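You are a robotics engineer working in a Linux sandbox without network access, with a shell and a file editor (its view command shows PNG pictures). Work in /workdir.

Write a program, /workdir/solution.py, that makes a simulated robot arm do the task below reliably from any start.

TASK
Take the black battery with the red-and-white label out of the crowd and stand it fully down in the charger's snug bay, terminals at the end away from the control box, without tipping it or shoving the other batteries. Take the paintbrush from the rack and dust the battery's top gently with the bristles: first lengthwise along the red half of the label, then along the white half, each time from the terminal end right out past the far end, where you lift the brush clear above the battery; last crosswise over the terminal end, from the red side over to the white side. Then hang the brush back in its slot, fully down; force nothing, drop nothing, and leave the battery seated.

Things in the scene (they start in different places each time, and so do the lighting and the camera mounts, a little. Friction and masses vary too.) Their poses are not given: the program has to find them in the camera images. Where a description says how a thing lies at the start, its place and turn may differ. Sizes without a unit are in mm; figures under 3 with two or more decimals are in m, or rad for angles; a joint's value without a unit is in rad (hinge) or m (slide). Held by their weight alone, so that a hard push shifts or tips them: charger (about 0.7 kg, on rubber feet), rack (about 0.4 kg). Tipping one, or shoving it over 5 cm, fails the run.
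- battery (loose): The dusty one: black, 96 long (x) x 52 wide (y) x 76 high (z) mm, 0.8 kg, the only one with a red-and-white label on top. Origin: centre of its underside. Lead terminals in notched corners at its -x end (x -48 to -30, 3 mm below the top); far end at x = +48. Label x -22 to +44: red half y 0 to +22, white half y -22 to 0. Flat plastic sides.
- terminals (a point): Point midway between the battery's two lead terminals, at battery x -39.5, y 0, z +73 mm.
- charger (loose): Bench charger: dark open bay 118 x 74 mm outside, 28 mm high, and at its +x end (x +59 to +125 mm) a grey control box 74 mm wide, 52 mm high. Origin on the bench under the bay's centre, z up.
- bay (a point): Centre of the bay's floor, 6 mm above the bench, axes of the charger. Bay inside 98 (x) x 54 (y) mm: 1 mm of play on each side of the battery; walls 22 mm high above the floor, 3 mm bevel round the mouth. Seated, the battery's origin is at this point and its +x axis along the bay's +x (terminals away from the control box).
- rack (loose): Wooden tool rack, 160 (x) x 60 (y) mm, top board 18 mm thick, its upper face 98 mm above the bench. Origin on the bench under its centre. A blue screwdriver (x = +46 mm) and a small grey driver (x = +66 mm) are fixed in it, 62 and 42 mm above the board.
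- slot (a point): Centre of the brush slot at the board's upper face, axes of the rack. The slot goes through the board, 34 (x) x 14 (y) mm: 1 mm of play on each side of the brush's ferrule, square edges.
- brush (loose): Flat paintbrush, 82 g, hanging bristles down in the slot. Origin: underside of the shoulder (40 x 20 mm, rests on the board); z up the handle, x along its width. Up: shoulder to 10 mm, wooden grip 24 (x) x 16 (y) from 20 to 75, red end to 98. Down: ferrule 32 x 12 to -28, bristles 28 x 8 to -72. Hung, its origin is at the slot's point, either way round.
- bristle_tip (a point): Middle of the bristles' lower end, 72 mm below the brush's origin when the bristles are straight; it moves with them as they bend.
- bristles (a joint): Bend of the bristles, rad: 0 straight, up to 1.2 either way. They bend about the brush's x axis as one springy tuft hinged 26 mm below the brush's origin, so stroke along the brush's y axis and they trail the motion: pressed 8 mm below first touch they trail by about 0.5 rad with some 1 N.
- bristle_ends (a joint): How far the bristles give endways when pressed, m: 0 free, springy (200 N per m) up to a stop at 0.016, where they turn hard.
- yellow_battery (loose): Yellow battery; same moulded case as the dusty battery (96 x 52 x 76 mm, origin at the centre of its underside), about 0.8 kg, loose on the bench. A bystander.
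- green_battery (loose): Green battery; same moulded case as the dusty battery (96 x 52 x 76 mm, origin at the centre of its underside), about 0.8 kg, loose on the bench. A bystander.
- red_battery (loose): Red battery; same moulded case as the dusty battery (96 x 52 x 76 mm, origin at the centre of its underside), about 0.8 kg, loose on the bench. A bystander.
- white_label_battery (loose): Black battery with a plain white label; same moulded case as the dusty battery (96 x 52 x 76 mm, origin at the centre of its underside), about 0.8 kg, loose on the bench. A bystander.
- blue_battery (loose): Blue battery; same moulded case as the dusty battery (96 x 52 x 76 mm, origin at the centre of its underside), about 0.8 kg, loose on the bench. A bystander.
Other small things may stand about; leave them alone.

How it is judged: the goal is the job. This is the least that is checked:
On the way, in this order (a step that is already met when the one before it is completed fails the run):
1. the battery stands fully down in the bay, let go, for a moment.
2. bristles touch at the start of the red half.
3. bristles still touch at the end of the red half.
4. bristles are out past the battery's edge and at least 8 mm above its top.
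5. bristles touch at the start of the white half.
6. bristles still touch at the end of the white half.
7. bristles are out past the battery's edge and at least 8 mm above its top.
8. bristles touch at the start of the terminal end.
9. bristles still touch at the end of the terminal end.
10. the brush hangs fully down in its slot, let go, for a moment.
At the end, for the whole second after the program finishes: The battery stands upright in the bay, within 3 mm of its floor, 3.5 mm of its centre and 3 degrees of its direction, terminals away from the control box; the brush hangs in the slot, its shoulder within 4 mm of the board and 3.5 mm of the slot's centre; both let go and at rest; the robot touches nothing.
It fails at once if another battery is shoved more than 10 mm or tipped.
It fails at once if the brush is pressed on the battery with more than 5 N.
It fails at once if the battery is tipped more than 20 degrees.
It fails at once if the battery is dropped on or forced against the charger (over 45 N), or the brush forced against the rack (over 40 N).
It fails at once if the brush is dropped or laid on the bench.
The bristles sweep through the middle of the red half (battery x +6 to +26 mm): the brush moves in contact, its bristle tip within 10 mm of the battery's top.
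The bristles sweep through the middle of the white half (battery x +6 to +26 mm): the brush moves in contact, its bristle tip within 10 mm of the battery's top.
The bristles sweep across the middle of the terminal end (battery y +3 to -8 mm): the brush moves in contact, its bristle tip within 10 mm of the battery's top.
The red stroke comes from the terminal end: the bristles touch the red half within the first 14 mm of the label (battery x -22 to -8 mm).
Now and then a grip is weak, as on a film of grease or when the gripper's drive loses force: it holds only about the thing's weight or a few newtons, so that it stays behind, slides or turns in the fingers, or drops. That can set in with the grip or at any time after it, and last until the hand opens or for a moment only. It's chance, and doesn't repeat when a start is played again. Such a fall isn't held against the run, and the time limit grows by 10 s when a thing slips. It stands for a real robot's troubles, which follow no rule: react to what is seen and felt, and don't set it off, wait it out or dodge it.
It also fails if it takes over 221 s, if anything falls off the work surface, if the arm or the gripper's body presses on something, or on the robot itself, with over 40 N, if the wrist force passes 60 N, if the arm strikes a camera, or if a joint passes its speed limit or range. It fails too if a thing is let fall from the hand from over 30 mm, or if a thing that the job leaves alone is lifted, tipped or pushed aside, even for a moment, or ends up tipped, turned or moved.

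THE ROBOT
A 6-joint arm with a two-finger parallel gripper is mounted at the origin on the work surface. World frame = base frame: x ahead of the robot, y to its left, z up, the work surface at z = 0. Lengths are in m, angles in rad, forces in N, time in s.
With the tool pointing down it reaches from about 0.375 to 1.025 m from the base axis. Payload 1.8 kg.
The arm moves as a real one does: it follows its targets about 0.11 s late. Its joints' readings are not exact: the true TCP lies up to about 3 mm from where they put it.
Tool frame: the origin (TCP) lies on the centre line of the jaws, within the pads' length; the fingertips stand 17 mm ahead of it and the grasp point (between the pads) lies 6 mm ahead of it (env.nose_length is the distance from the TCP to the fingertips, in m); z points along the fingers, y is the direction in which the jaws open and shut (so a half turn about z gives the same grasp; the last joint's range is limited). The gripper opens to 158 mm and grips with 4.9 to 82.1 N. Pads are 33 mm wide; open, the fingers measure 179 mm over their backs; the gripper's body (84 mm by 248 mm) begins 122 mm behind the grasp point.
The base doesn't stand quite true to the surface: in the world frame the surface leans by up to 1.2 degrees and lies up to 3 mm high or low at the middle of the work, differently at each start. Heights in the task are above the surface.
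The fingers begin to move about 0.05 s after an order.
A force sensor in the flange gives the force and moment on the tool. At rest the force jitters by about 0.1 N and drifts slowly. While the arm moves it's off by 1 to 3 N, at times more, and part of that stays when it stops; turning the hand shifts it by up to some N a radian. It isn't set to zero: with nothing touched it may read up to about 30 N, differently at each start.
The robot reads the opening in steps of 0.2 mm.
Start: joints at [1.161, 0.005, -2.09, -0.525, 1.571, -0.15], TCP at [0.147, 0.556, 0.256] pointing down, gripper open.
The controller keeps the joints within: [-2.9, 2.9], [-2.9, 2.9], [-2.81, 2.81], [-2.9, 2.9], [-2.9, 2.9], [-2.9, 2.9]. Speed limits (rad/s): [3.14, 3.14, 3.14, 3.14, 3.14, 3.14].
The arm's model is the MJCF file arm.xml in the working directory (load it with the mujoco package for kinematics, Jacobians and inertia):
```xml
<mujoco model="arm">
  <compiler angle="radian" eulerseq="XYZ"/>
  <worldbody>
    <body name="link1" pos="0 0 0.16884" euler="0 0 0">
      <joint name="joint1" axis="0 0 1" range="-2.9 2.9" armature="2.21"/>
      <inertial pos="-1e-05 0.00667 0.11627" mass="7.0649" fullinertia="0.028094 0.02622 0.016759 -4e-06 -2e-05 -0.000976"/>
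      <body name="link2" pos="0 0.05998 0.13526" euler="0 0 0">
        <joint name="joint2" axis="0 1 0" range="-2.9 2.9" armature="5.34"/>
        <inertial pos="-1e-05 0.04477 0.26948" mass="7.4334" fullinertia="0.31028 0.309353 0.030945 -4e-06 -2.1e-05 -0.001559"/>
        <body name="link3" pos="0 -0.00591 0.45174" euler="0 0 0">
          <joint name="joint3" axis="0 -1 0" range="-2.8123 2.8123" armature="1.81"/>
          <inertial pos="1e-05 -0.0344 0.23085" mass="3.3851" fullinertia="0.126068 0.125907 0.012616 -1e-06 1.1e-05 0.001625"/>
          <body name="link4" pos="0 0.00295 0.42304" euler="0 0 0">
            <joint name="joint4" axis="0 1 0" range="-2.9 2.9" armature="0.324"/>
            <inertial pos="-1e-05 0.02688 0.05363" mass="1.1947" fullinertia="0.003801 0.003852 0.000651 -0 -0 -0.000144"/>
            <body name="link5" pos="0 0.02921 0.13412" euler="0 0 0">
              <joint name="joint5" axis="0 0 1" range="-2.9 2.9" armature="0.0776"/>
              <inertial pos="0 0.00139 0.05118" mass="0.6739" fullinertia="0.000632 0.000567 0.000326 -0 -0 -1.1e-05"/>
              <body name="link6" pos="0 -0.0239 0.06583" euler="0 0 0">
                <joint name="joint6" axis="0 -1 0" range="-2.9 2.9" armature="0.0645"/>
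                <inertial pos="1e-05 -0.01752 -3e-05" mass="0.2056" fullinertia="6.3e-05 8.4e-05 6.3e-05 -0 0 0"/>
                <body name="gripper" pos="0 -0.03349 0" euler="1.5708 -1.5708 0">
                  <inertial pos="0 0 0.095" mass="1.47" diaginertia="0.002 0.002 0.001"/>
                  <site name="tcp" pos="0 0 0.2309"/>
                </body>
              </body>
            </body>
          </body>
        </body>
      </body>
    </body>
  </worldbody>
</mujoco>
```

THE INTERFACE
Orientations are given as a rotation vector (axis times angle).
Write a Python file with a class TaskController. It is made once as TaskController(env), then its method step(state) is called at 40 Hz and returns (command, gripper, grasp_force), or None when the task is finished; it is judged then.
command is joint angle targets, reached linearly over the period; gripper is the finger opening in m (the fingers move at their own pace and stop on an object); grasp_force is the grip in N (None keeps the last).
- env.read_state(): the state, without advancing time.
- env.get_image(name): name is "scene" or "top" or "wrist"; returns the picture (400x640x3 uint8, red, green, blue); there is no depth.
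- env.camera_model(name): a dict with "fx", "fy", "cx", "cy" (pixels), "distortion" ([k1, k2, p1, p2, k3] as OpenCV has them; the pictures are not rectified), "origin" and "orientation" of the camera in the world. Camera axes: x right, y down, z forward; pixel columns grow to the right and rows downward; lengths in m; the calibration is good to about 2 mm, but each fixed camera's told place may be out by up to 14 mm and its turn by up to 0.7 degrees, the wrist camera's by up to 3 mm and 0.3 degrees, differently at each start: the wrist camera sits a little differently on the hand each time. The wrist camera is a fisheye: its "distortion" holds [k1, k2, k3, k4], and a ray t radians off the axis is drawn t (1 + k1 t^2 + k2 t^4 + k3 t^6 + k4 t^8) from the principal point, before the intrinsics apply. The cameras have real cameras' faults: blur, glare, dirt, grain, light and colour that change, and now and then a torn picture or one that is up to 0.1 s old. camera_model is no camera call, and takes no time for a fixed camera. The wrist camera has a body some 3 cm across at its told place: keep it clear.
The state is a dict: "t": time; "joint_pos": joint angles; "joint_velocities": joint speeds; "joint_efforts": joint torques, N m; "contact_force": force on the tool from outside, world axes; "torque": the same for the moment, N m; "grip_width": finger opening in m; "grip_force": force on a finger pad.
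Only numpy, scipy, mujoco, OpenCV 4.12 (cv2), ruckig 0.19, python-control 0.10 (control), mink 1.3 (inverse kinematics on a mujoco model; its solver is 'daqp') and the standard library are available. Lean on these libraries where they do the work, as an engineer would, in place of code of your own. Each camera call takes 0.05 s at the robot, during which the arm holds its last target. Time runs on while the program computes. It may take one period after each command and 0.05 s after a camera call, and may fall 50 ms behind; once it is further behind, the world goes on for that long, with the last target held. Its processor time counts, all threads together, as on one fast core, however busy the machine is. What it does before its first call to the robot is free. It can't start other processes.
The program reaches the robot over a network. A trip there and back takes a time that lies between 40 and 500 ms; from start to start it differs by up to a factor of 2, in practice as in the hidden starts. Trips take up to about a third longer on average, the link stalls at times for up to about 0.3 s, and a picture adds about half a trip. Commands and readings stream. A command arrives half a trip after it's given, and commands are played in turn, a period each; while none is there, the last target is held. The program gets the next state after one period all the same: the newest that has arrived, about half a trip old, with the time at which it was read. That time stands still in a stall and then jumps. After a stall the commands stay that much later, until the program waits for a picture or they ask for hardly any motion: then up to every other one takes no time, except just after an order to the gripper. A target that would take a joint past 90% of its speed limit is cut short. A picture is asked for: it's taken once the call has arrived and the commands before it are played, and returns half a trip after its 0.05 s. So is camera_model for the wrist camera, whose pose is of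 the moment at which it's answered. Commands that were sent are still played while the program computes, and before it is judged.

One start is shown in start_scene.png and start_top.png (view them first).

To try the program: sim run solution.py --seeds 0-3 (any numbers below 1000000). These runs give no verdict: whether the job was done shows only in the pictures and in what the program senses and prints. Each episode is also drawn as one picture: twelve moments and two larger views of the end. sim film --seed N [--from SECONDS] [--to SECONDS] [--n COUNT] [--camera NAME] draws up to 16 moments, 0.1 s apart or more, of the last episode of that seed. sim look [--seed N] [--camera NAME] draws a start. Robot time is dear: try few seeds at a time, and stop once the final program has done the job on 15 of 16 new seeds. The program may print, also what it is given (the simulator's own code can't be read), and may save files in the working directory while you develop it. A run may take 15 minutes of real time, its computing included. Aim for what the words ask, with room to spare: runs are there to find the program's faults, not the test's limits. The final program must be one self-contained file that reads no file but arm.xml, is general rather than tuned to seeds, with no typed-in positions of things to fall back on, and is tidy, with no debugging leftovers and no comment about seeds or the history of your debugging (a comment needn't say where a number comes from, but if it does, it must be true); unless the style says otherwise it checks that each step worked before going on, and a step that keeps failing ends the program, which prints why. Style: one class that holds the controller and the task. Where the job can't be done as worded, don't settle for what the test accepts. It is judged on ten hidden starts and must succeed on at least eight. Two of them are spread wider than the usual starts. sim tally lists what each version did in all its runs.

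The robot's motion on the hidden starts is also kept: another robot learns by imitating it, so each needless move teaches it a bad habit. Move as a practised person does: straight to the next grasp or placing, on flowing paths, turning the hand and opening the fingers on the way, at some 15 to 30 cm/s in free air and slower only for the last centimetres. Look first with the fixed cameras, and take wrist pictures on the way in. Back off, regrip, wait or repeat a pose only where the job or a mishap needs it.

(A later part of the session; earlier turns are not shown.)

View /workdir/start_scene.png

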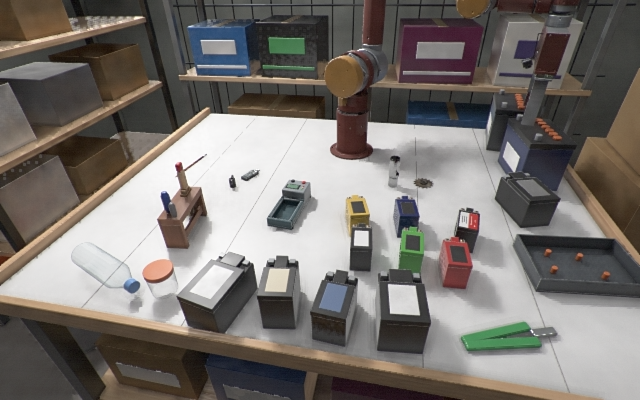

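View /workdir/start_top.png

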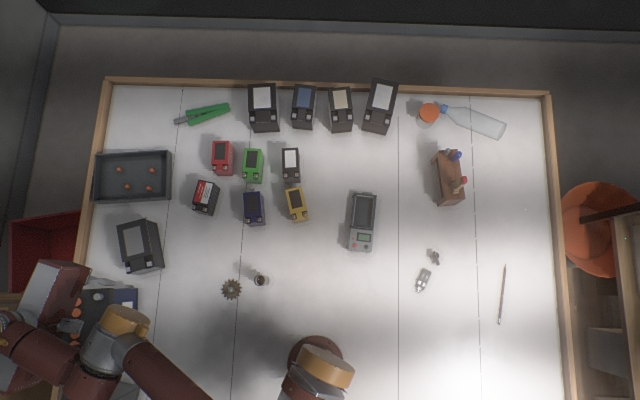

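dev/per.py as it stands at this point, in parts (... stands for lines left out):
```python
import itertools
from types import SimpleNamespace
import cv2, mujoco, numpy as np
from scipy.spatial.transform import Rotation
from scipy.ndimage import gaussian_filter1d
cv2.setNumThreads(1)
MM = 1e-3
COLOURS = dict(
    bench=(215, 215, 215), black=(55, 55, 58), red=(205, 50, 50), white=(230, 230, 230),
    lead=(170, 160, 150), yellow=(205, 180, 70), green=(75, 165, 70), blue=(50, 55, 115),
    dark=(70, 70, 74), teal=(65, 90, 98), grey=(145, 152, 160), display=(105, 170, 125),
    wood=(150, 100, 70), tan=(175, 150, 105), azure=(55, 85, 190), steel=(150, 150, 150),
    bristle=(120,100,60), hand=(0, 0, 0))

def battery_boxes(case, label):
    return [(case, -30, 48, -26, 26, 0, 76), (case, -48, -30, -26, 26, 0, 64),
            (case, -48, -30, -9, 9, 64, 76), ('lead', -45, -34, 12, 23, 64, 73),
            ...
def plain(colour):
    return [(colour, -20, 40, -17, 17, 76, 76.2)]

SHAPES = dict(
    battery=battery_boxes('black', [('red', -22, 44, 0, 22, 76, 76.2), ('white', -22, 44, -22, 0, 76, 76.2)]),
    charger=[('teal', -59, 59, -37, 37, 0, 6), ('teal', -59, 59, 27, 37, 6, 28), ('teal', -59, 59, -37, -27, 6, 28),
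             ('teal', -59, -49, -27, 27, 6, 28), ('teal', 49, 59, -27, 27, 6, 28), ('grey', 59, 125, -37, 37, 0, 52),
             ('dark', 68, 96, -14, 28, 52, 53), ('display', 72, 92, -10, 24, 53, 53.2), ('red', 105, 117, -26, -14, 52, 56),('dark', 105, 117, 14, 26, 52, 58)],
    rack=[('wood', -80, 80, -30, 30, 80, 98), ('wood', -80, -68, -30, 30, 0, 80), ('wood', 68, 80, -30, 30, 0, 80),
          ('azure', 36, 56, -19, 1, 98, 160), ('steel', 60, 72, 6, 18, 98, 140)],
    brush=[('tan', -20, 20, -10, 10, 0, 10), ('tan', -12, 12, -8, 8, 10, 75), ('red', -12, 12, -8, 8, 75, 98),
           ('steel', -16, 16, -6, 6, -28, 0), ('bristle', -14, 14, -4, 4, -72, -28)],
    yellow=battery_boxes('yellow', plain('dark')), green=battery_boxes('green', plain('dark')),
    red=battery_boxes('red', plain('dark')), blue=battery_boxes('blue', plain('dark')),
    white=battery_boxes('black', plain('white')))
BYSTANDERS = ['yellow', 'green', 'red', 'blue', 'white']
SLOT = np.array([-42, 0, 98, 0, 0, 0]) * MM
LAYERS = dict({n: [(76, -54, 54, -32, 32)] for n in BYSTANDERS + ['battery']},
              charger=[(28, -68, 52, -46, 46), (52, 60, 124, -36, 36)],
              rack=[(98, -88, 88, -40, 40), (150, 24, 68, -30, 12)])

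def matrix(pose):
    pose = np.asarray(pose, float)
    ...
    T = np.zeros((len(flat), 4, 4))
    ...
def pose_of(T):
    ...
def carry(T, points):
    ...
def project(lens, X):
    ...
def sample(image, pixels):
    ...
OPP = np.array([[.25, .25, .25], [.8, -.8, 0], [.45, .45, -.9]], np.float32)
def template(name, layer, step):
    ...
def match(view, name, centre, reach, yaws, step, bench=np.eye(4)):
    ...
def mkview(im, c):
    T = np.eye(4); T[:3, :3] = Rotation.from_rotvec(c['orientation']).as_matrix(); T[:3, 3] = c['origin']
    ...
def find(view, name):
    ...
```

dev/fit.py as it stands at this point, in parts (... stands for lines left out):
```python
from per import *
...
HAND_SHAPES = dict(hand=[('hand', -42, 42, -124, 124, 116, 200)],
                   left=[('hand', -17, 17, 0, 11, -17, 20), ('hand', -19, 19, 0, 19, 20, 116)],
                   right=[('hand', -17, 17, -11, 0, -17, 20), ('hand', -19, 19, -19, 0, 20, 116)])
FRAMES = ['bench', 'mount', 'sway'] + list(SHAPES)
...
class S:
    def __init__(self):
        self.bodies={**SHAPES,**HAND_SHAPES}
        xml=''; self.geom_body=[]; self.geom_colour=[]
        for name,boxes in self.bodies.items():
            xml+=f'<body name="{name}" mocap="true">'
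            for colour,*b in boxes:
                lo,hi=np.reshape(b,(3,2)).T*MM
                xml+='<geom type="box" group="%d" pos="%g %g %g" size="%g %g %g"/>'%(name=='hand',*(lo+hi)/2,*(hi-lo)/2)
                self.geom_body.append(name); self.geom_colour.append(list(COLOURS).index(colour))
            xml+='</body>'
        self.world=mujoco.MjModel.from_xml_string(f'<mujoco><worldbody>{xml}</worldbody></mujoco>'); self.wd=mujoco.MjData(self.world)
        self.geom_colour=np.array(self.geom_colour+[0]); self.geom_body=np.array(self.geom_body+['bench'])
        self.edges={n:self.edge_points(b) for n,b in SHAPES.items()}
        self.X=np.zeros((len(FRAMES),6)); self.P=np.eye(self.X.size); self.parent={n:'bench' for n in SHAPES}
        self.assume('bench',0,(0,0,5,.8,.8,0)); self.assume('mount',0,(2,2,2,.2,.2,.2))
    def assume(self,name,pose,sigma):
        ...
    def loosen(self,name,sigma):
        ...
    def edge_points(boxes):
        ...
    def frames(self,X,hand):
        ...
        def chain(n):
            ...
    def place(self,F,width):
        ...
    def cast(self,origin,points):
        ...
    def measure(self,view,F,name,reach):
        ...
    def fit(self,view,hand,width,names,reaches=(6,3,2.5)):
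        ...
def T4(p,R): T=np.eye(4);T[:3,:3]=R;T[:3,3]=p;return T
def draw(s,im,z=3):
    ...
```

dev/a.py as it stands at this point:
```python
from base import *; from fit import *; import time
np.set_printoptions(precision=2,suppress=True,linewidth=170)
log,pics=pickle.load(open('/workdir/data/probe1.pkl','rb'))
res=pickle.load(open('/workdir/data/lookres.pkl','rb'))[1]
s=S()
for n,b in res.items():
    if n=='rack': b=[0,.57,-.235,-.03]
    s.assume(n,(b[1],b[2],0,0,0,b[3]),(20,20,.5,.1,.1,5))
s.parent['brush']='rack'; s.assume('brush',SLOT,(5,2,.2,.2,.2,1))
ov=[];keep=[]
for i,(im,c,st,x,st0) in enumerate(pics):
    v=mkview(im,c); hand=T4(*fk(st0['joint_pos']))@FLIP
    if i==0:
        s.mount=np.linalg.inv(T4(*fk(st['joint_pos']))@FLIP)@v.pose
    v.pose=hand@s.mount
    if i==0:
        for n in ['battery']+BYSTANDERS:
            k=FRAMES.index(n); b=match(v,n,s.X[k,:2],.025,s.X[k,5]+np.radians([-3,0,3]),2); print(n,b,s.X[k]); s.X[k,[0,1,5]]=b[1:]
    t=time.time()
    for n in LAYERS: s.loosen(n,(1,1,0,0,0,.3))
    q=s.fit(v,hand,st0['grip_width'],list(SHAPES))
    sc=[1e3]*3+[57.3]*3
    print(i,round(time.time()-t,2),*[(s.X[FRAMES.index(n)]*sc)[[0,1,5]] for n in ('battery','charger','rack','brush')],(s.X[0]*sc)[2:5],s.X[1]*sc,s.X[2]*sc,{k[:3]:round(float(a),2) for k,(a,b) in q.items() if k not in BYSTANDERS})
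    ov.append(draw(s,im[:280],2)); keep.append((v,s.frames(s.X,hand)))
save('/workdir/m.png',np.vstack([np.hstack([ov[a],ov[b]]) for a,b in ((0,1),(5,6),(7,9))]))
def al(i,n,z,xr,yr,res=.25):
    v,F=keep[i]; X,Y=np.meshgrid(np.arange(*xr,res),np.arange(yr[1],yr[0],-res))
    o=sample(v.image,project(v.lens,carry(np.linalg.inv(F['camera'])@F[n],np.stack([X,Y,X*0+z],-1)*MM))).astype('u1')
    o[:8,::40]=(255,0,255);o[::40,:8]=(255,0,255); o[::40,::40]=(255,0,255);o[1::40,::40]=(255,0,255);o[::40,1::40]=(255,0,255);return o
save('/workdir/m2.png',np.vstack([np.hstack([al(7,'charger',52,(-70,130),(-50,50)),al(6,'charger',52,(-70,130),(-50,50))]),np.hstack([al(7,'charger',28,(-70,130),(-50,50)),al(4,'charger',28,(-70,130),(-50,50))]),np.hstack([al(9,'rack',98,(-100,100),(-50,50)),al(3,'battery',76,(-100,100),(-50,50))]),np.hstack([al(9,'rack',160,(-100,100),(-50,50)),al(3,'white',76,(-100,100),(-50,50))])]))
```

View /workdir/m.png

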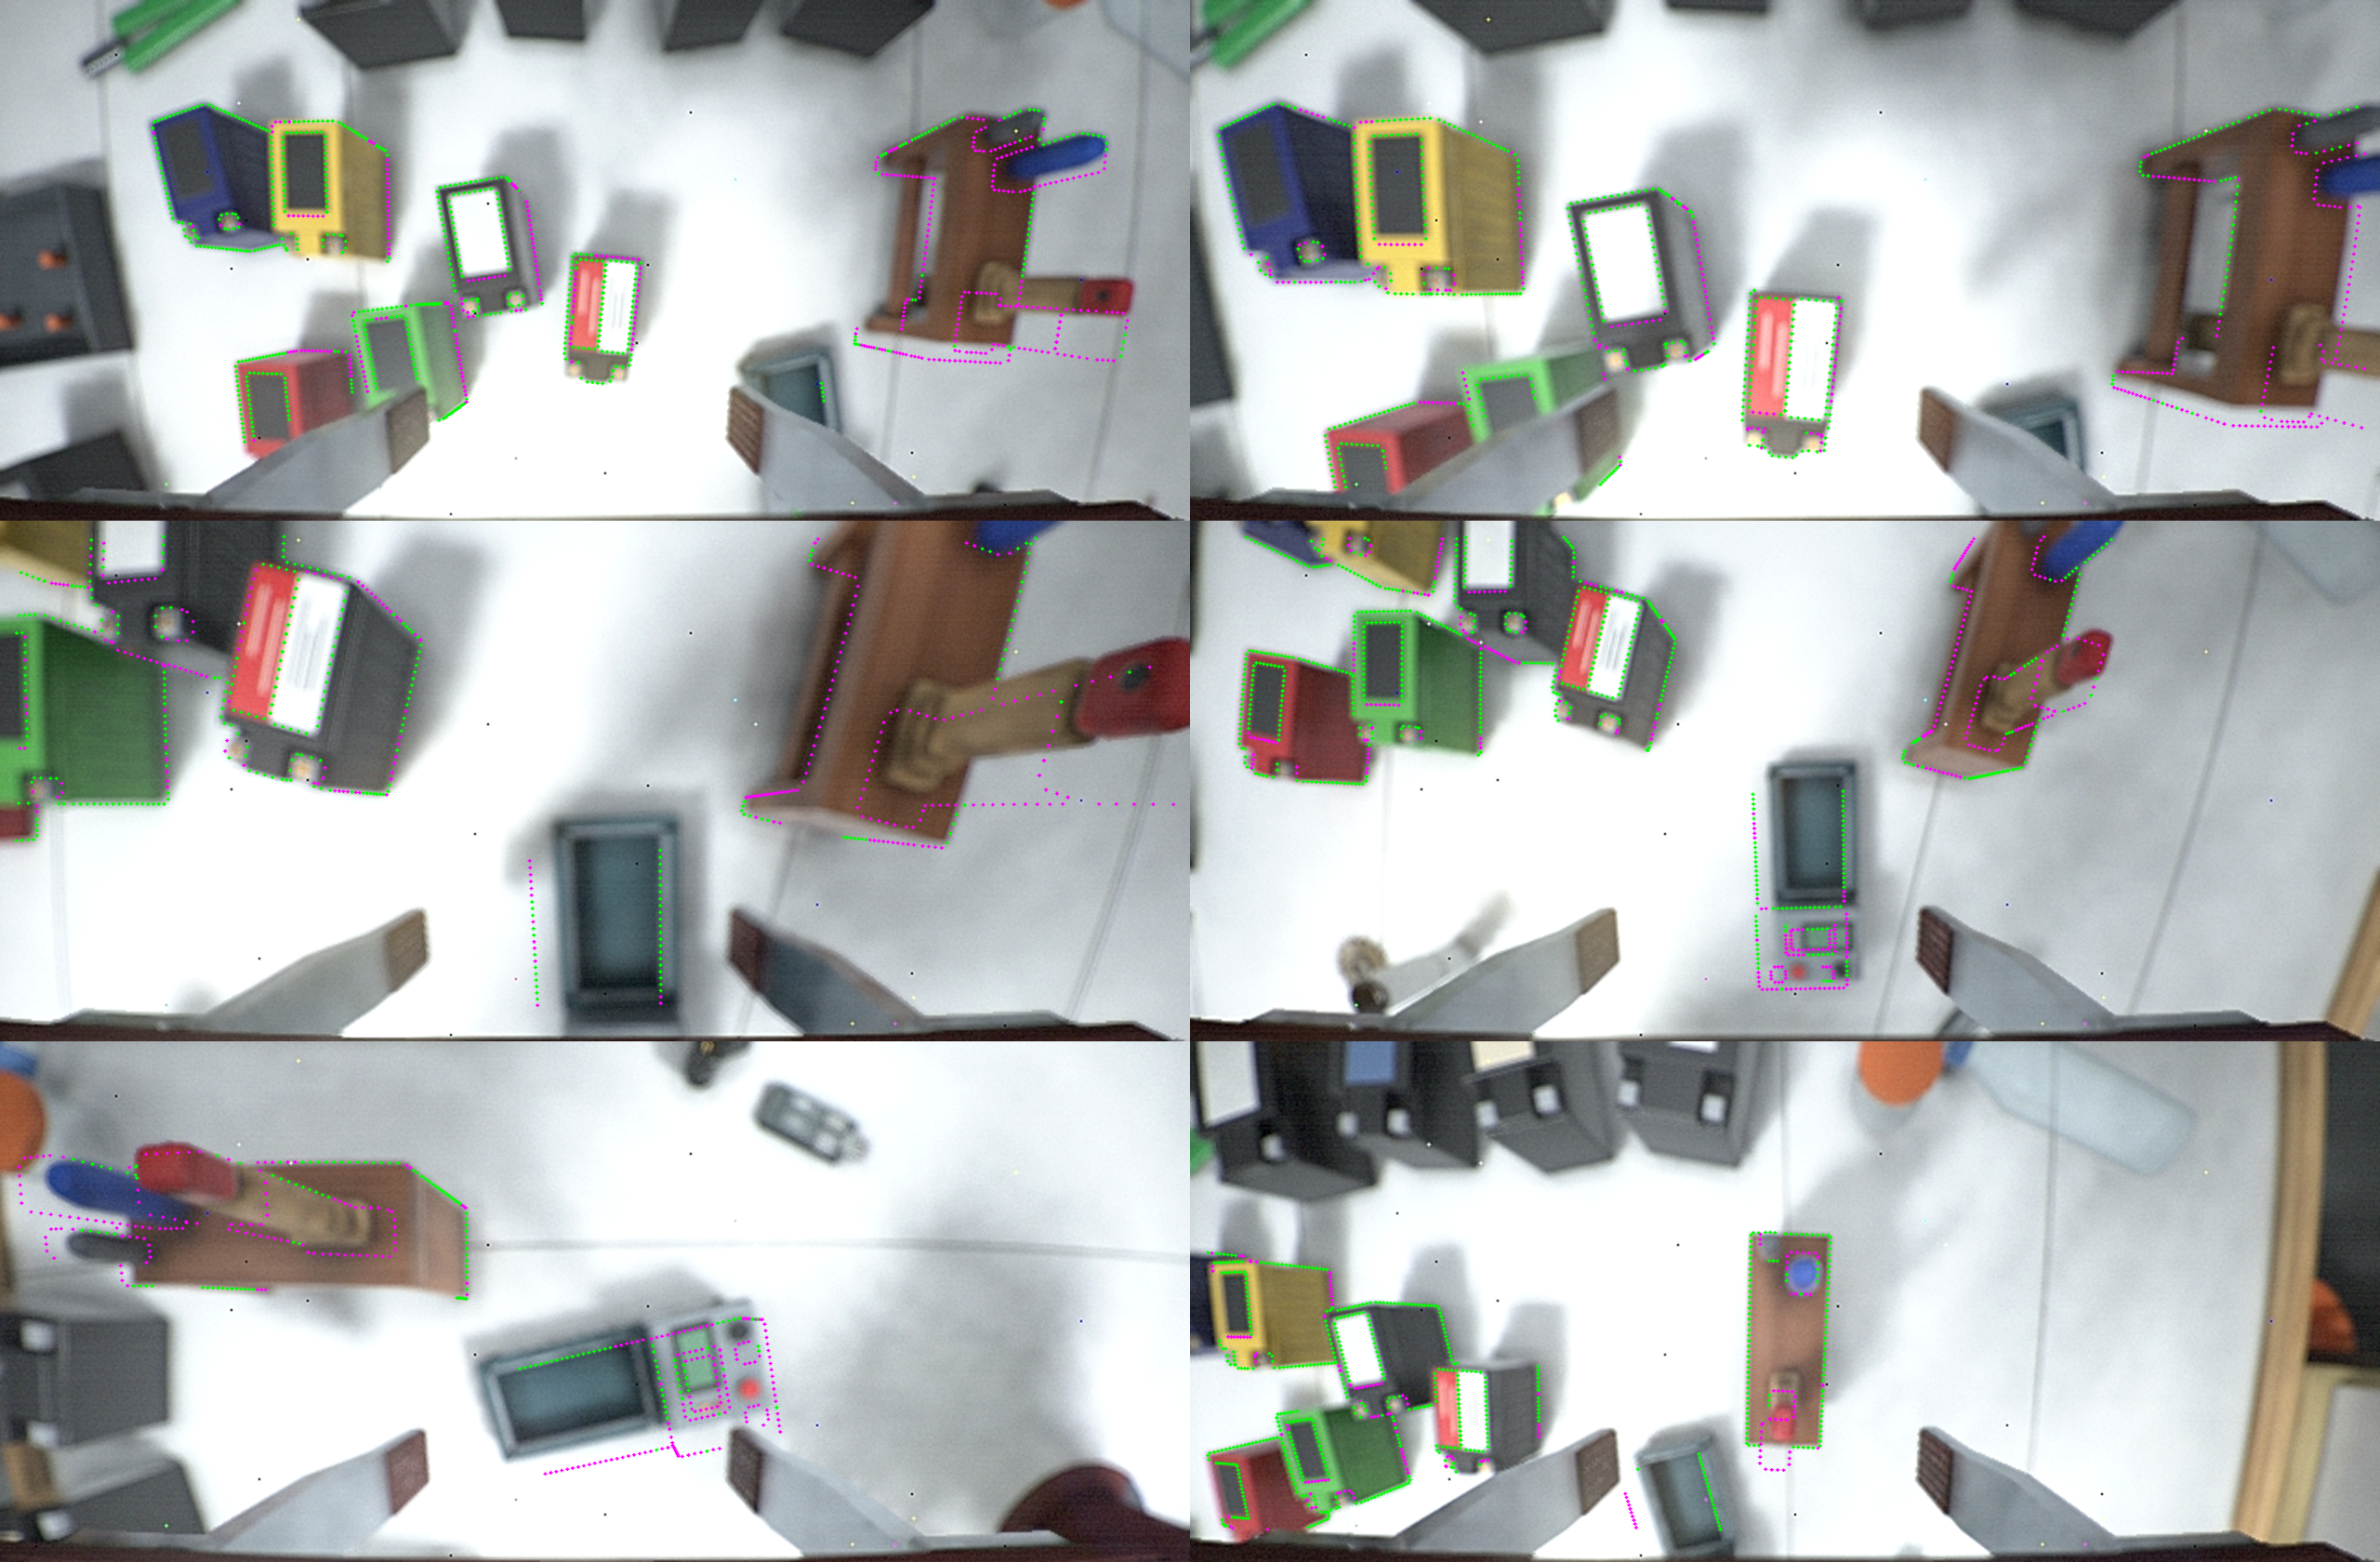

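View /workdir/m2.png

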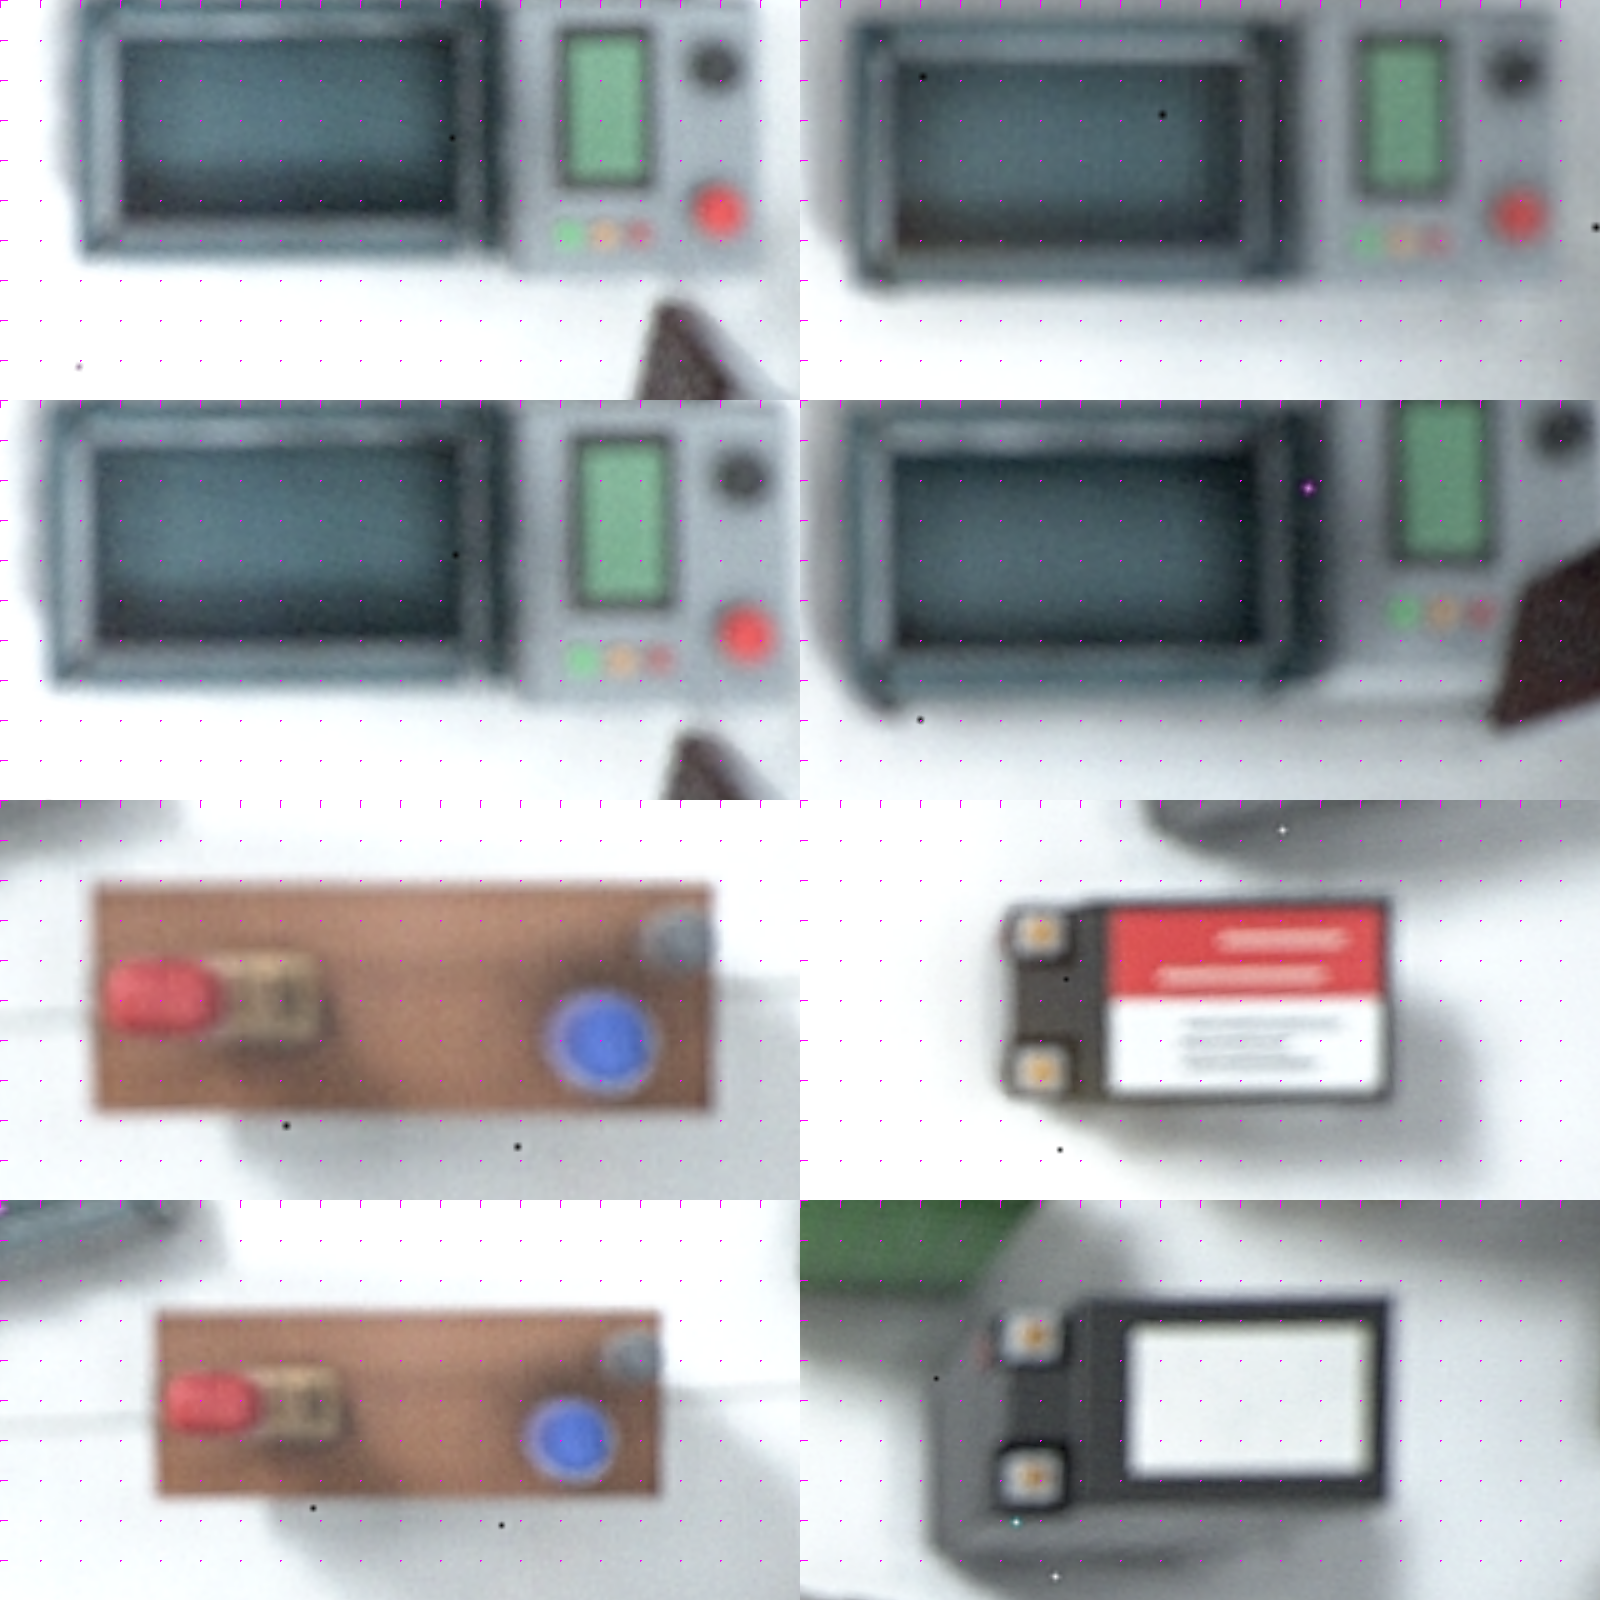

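```bash
cd /workdir; python - <<'E'
s=open('dev/per.py').read()
i=s.index("    charger=[('teal'"); j=s.index("    brush=[")
s=s[:i]+"""    charger=[('teal', -59, 59, 30, 37, 0, 28), ('teal', -59, 59, -37, -30, 0, 28),
             ('teal', -59, -52, -30, 30, 0, 28), ('teal', 52, 59, -30, 30, 0, 28),
             ('teal', -52, 52, -30, 30, 0, 25), ('pit', -49, 49, -27, 27, 25, 25.1), ('grey', 59, 125, -37, 37, 0, 52),
             ('dark', 71, 97, -13, 29, 52, 53), ('display', 74, 94, -10, 26, 53, 53.2), ('red', 106, 118, -24, -12, 52, 56),('dark', 106, 118, 12, 24, 52, 58)],
    rack=[('wood', -80, 80, -30, 30, 80, 98), ('wood', -80, -68, -30, 30, 0, 80), ('wood', 68, 80, -30, 30, 0, 80),
          ('azure', 36, 56, -19, 1, 98, 160), ('steel', 60, 72, 6, 18, 98, 140)],
"""+s[j:]
s=s.replace("teal=(65, 90, 98)","teal=(80, 105, 113), pit=(45, 62, 68)").replace("-20, 40, -17, 17","-16, 42, -18, 18").replace("[-42, 0, 98","[-40, 0, 98")
s=s.replace("rack=[(98, -88, 88, -40, 40), (150, 24, 68, -30, 12)]","rack=[(98, -88, 88, -40, 40)]")
open('dev/per.py','w').write(s)
s=open('dev/fit.py').read()
s=s.replace("""mocap="true">'""","""mocap="true"><inertial pos="0 0 0" mass="1" diaginertia="1 1 1"/>'""")
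s=s.replace("GAMMA=1.5","GAMMA=2.2")
open('dev/fit.py','w').write(s)
s=open('dev/a.py').read()
s=s.replace("for n in ['battery']+BYSTANDERS:","for n in ['battery','rack']+BYSTANDERS:").replace("b=[0,.57,-.235,-.03]","b=[0,.58,-.25,-.03]\n    if n=='charger': b=[0,.425,-.148,3.37]")
open('dev/a.py','w').write(s)
E
python dev/a.py
```

View /workdir/m.png

View /workdir/m2.png

```text
battery [ 0.89  0.52  0.03 -0.1 ] [ 0.51  0.05  0.    0.    0.   -0.1 ]
rack [ 0.61  0.59 -0.25 -0.03] [ 0.58 -0.25  0.    0.    0.   -0.03]
yellow [0.72 0.62 0.25 0.  ] [0.61 0.26 0.   0.   0.   0.  ]
green [0.44 0.48 0.19 0.16] [0.47 0.21 0.   0.   0.   0.1 ]
red [ 0.52  0.44  0.3  -0.03] [ 0.43  0.31  0.    0.    0.   -0.03]
blue [0.69 0.63 0.34 0.16] [0.62 0.35 0.   0.   0.   0.21]
white [0.84 0.57 0.12 0.14] [0.56 0.13 0.   0.   0.   0.14]
0 0.08 [518.92  32.15  -4.69] [ 425.96 -151.23  195.75] [ 585.28 -250.78   -1.56] [-42.79  -0.22   0.02] [-2.94 -0.07  0.71] [ 0.04 -0.1   0.47 -0.   -0.05 -0.01] [-0.    0.01 -0.04  0.    0.01  0.  ] {'bat': 0.77, 'cha': 0.58, 'rac': 0.72, 'bru': 0.67}
1 0.09 [517.65  31.91  -4.78] [ 425.04 -151.34  195.84] [ 583.32 -249.12   -1.86] [-42.39  -0.32   0.04] [-2.51 -0.23  0.83] [ 0.15 -0.08  0.39  0.02  0.09 -0.01] [-0.89  0.09  0.28 -0.03  0.03  0.04] {'bat': 0.85, 'cha': 0.64, 'rac': 0.59, 'bru': 0.39}
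2 0.07 [520.34  31.17  -4.78] [ 427.66 -152.3   195.85] [ 585.99 -250.1    -1.84] [-42.43  -0.26   0.05] [-2.57 -0.08  0.83] [ 2.71 -1.15  0.4   0.11  0.08 -0.01] [-0.18 -0.07 -0.17 -0.02 -0.01  0.02] {'bat': 0.92}
3 0.05 [519.58  31.98  -5.  ] [ 428.55 -147.73  193.87] [ 585.56 -249.49   -1.9 ] [-42.37  -0.23   0.06] [-2.14 -0.2   0.85] [ 2.39 -0.55  0.34  0.04  0.05 -0.02] [ 0.45 -0.19  0.13  0.    0.03 -0.01] {'bat': 0.94, 'cha': 0.73}
4 0.06 [519.67  33.73  -5.18] [ 427.66 -147.79  193.82] [ 584.88 -249.58   -2.01] [-42.34  -0.22   0.06] [-1.9  -0.27  0.82] [ 2.2  -0.49  0.3   0.01  0.04 -0.12] [ 0.51  0.29  0.27 -0.    0.03  0.05] {'bat': 0.67, 'cha': 0.74}
5 0.08 [520.36  33.58  -5.5 ] [ 427.74 -147.18  193.85] [ 584.68 -248.14   -1.38] [-42.44  -1.36  -0.2 ] [-1.8  -0.3   0.77] [ 2.19 -0.83  0.27 -0.04  0.09 -0.07] [ 0.32  0.23  0.42  0.03 -0.14 -0.03] {'bat': 0.79, 'cha': 0.76, 'rac': 0.27, 'bru': 0.33}
6 0.1 [520.64  32.73  -5.34] [ 428.95 -148.22  193.71] [ 585.83 -248.64   -1.99] [-42.51  -1.42  -0.37] [-1.68 -0.36  0.84] [ 2.11 -1.04  0.25 -0.03  0.15 -0.04] [ 0.66 -0.11  0.62  0.03 -0.03 -0.06] {'bat': 0.81, 'cha': 0.9, 'rac': 0.42, 'bru': 0.56}
7 0.07 [520.48  33.23  -5.35] [ 428.17 -147.21  193.72] [ 585.5  -247.65   -1.93] [-42.58  -1.06  -0.95] [-1.78 -0.34  0.82] [ 2.23 -0.62  0.25 -0.05  0.14 -0.05] [-0.35 -0.29 -0.52  0.01 -0.    0.01] {'cha': 0.77, 'rac': 0.67, 'bru': 0.54}
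8 0.09 [520.17  32.6   -5.54] [ 427.25 -147.25  193.55] [ 584.78 -248.7    -2.5 ] [-42.55  -1.01  -1.26] [-1.82 -0.37  0.78] [ 2.4  -0.67  0.26 -0.04  0.14 -0.12] [-0.61 -0.03 -0.04  0.02  0.01 -0.04] {'bat': 0.87, 'cha': 0.84, 'rac': 0.69, 'bru': 0.59}
9 0.08 [519.3   33.23  -5.55] [ 426.74 -146.41  193.52] [ 584.33 -247.29   -2.4 ] [-42.54  -0.88  -1.07] [-1.72 -0.41  0.72] [ 2.41 -0.67  0.24 -0.09  0.13 -0.13] [-0.68  0.72  0.57  0.1  -0.03  0.13] {'bat': 0.73, 'cha': 0.55, 'rac': 0.88, 'bru': 0.39}
10 0.06 [519.13  33.28  -5.58] [ 426.34 -146.31  193.47] [ 583.09 -247.71   -2.35] [-42.53  -0.85  -1.15] [-1.76 -0.38  0.72] [ 2.26 -0.62  0.24 -0.07  0.12 -0.15] [ 0.14 -0.35 -0.35 -0.01  0.02  0.  ] {'cha': 0.65, 'rac': 0.72, 'bru': 0.49}
11 0.06 [519.09  33.18  -5.6 ] [ 425.75 -147.13  193.51] [ 583.13 -248.82   -1.94] [-42.55  -0.77  -1.35] [-1.83 -0.38  0.73] [ 2.23 -0.66  0.23 -0.07  0.14 -0.16] [ 0.45 -0.09 -0.15 -0.02 -0.04  0.04] {'cha': 0.81, 'rac': 0.74, 'bru': 0.62}
12 0.06 [519.08  33.09  -5.65] [ 424.67 -146.24  193.49] [ 581.93 -247.56   -2.09] [-42.52  -0.66  -1.09] [-1.86 -0.36  0.7 ] [ 2.   -0.86  0.24 -0.07  0.14 -0.21] [ 0.39  0.4  -0.1   0.01 -0.02  0.02] {'cha': 0.66, 'rac': 0.88, 'bru': 0.63}
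13 0.09 [520.29  31.47  -5.18] [ 425.47 -147.89  193.49] [ 583.76 -249.35   -2.1 ] [-42.45  -0.66  -1.21] [-1.59 -0.37  0.7 ] [ 1.74 -0.72  0.22 -0.06  0.11 -0.34] [ 0.63 -0.76  0.79 -0.06  0.04  0.09] {'bat': 0.82, 'cha': 0.77, 'rac': 0.55, 'bru': 0.45}
14 0.08 [520.4   30.98  -5.12] [ 425.54 -148.62  193.39] [ 584.14 -250.42   -2.21] [-42.41  -0.66  -1.26] [-1.56 -0.38  0.7 ] [ 1.71 -0.68  0.2  -0.05  0.11 -0.36] [ 0.26 -0.54  0.22 -0.05  0.02  0.01] {'bat': 0.94, 'cha': 0.78, 'rac': 0.62, 'bru': 0.52}
```

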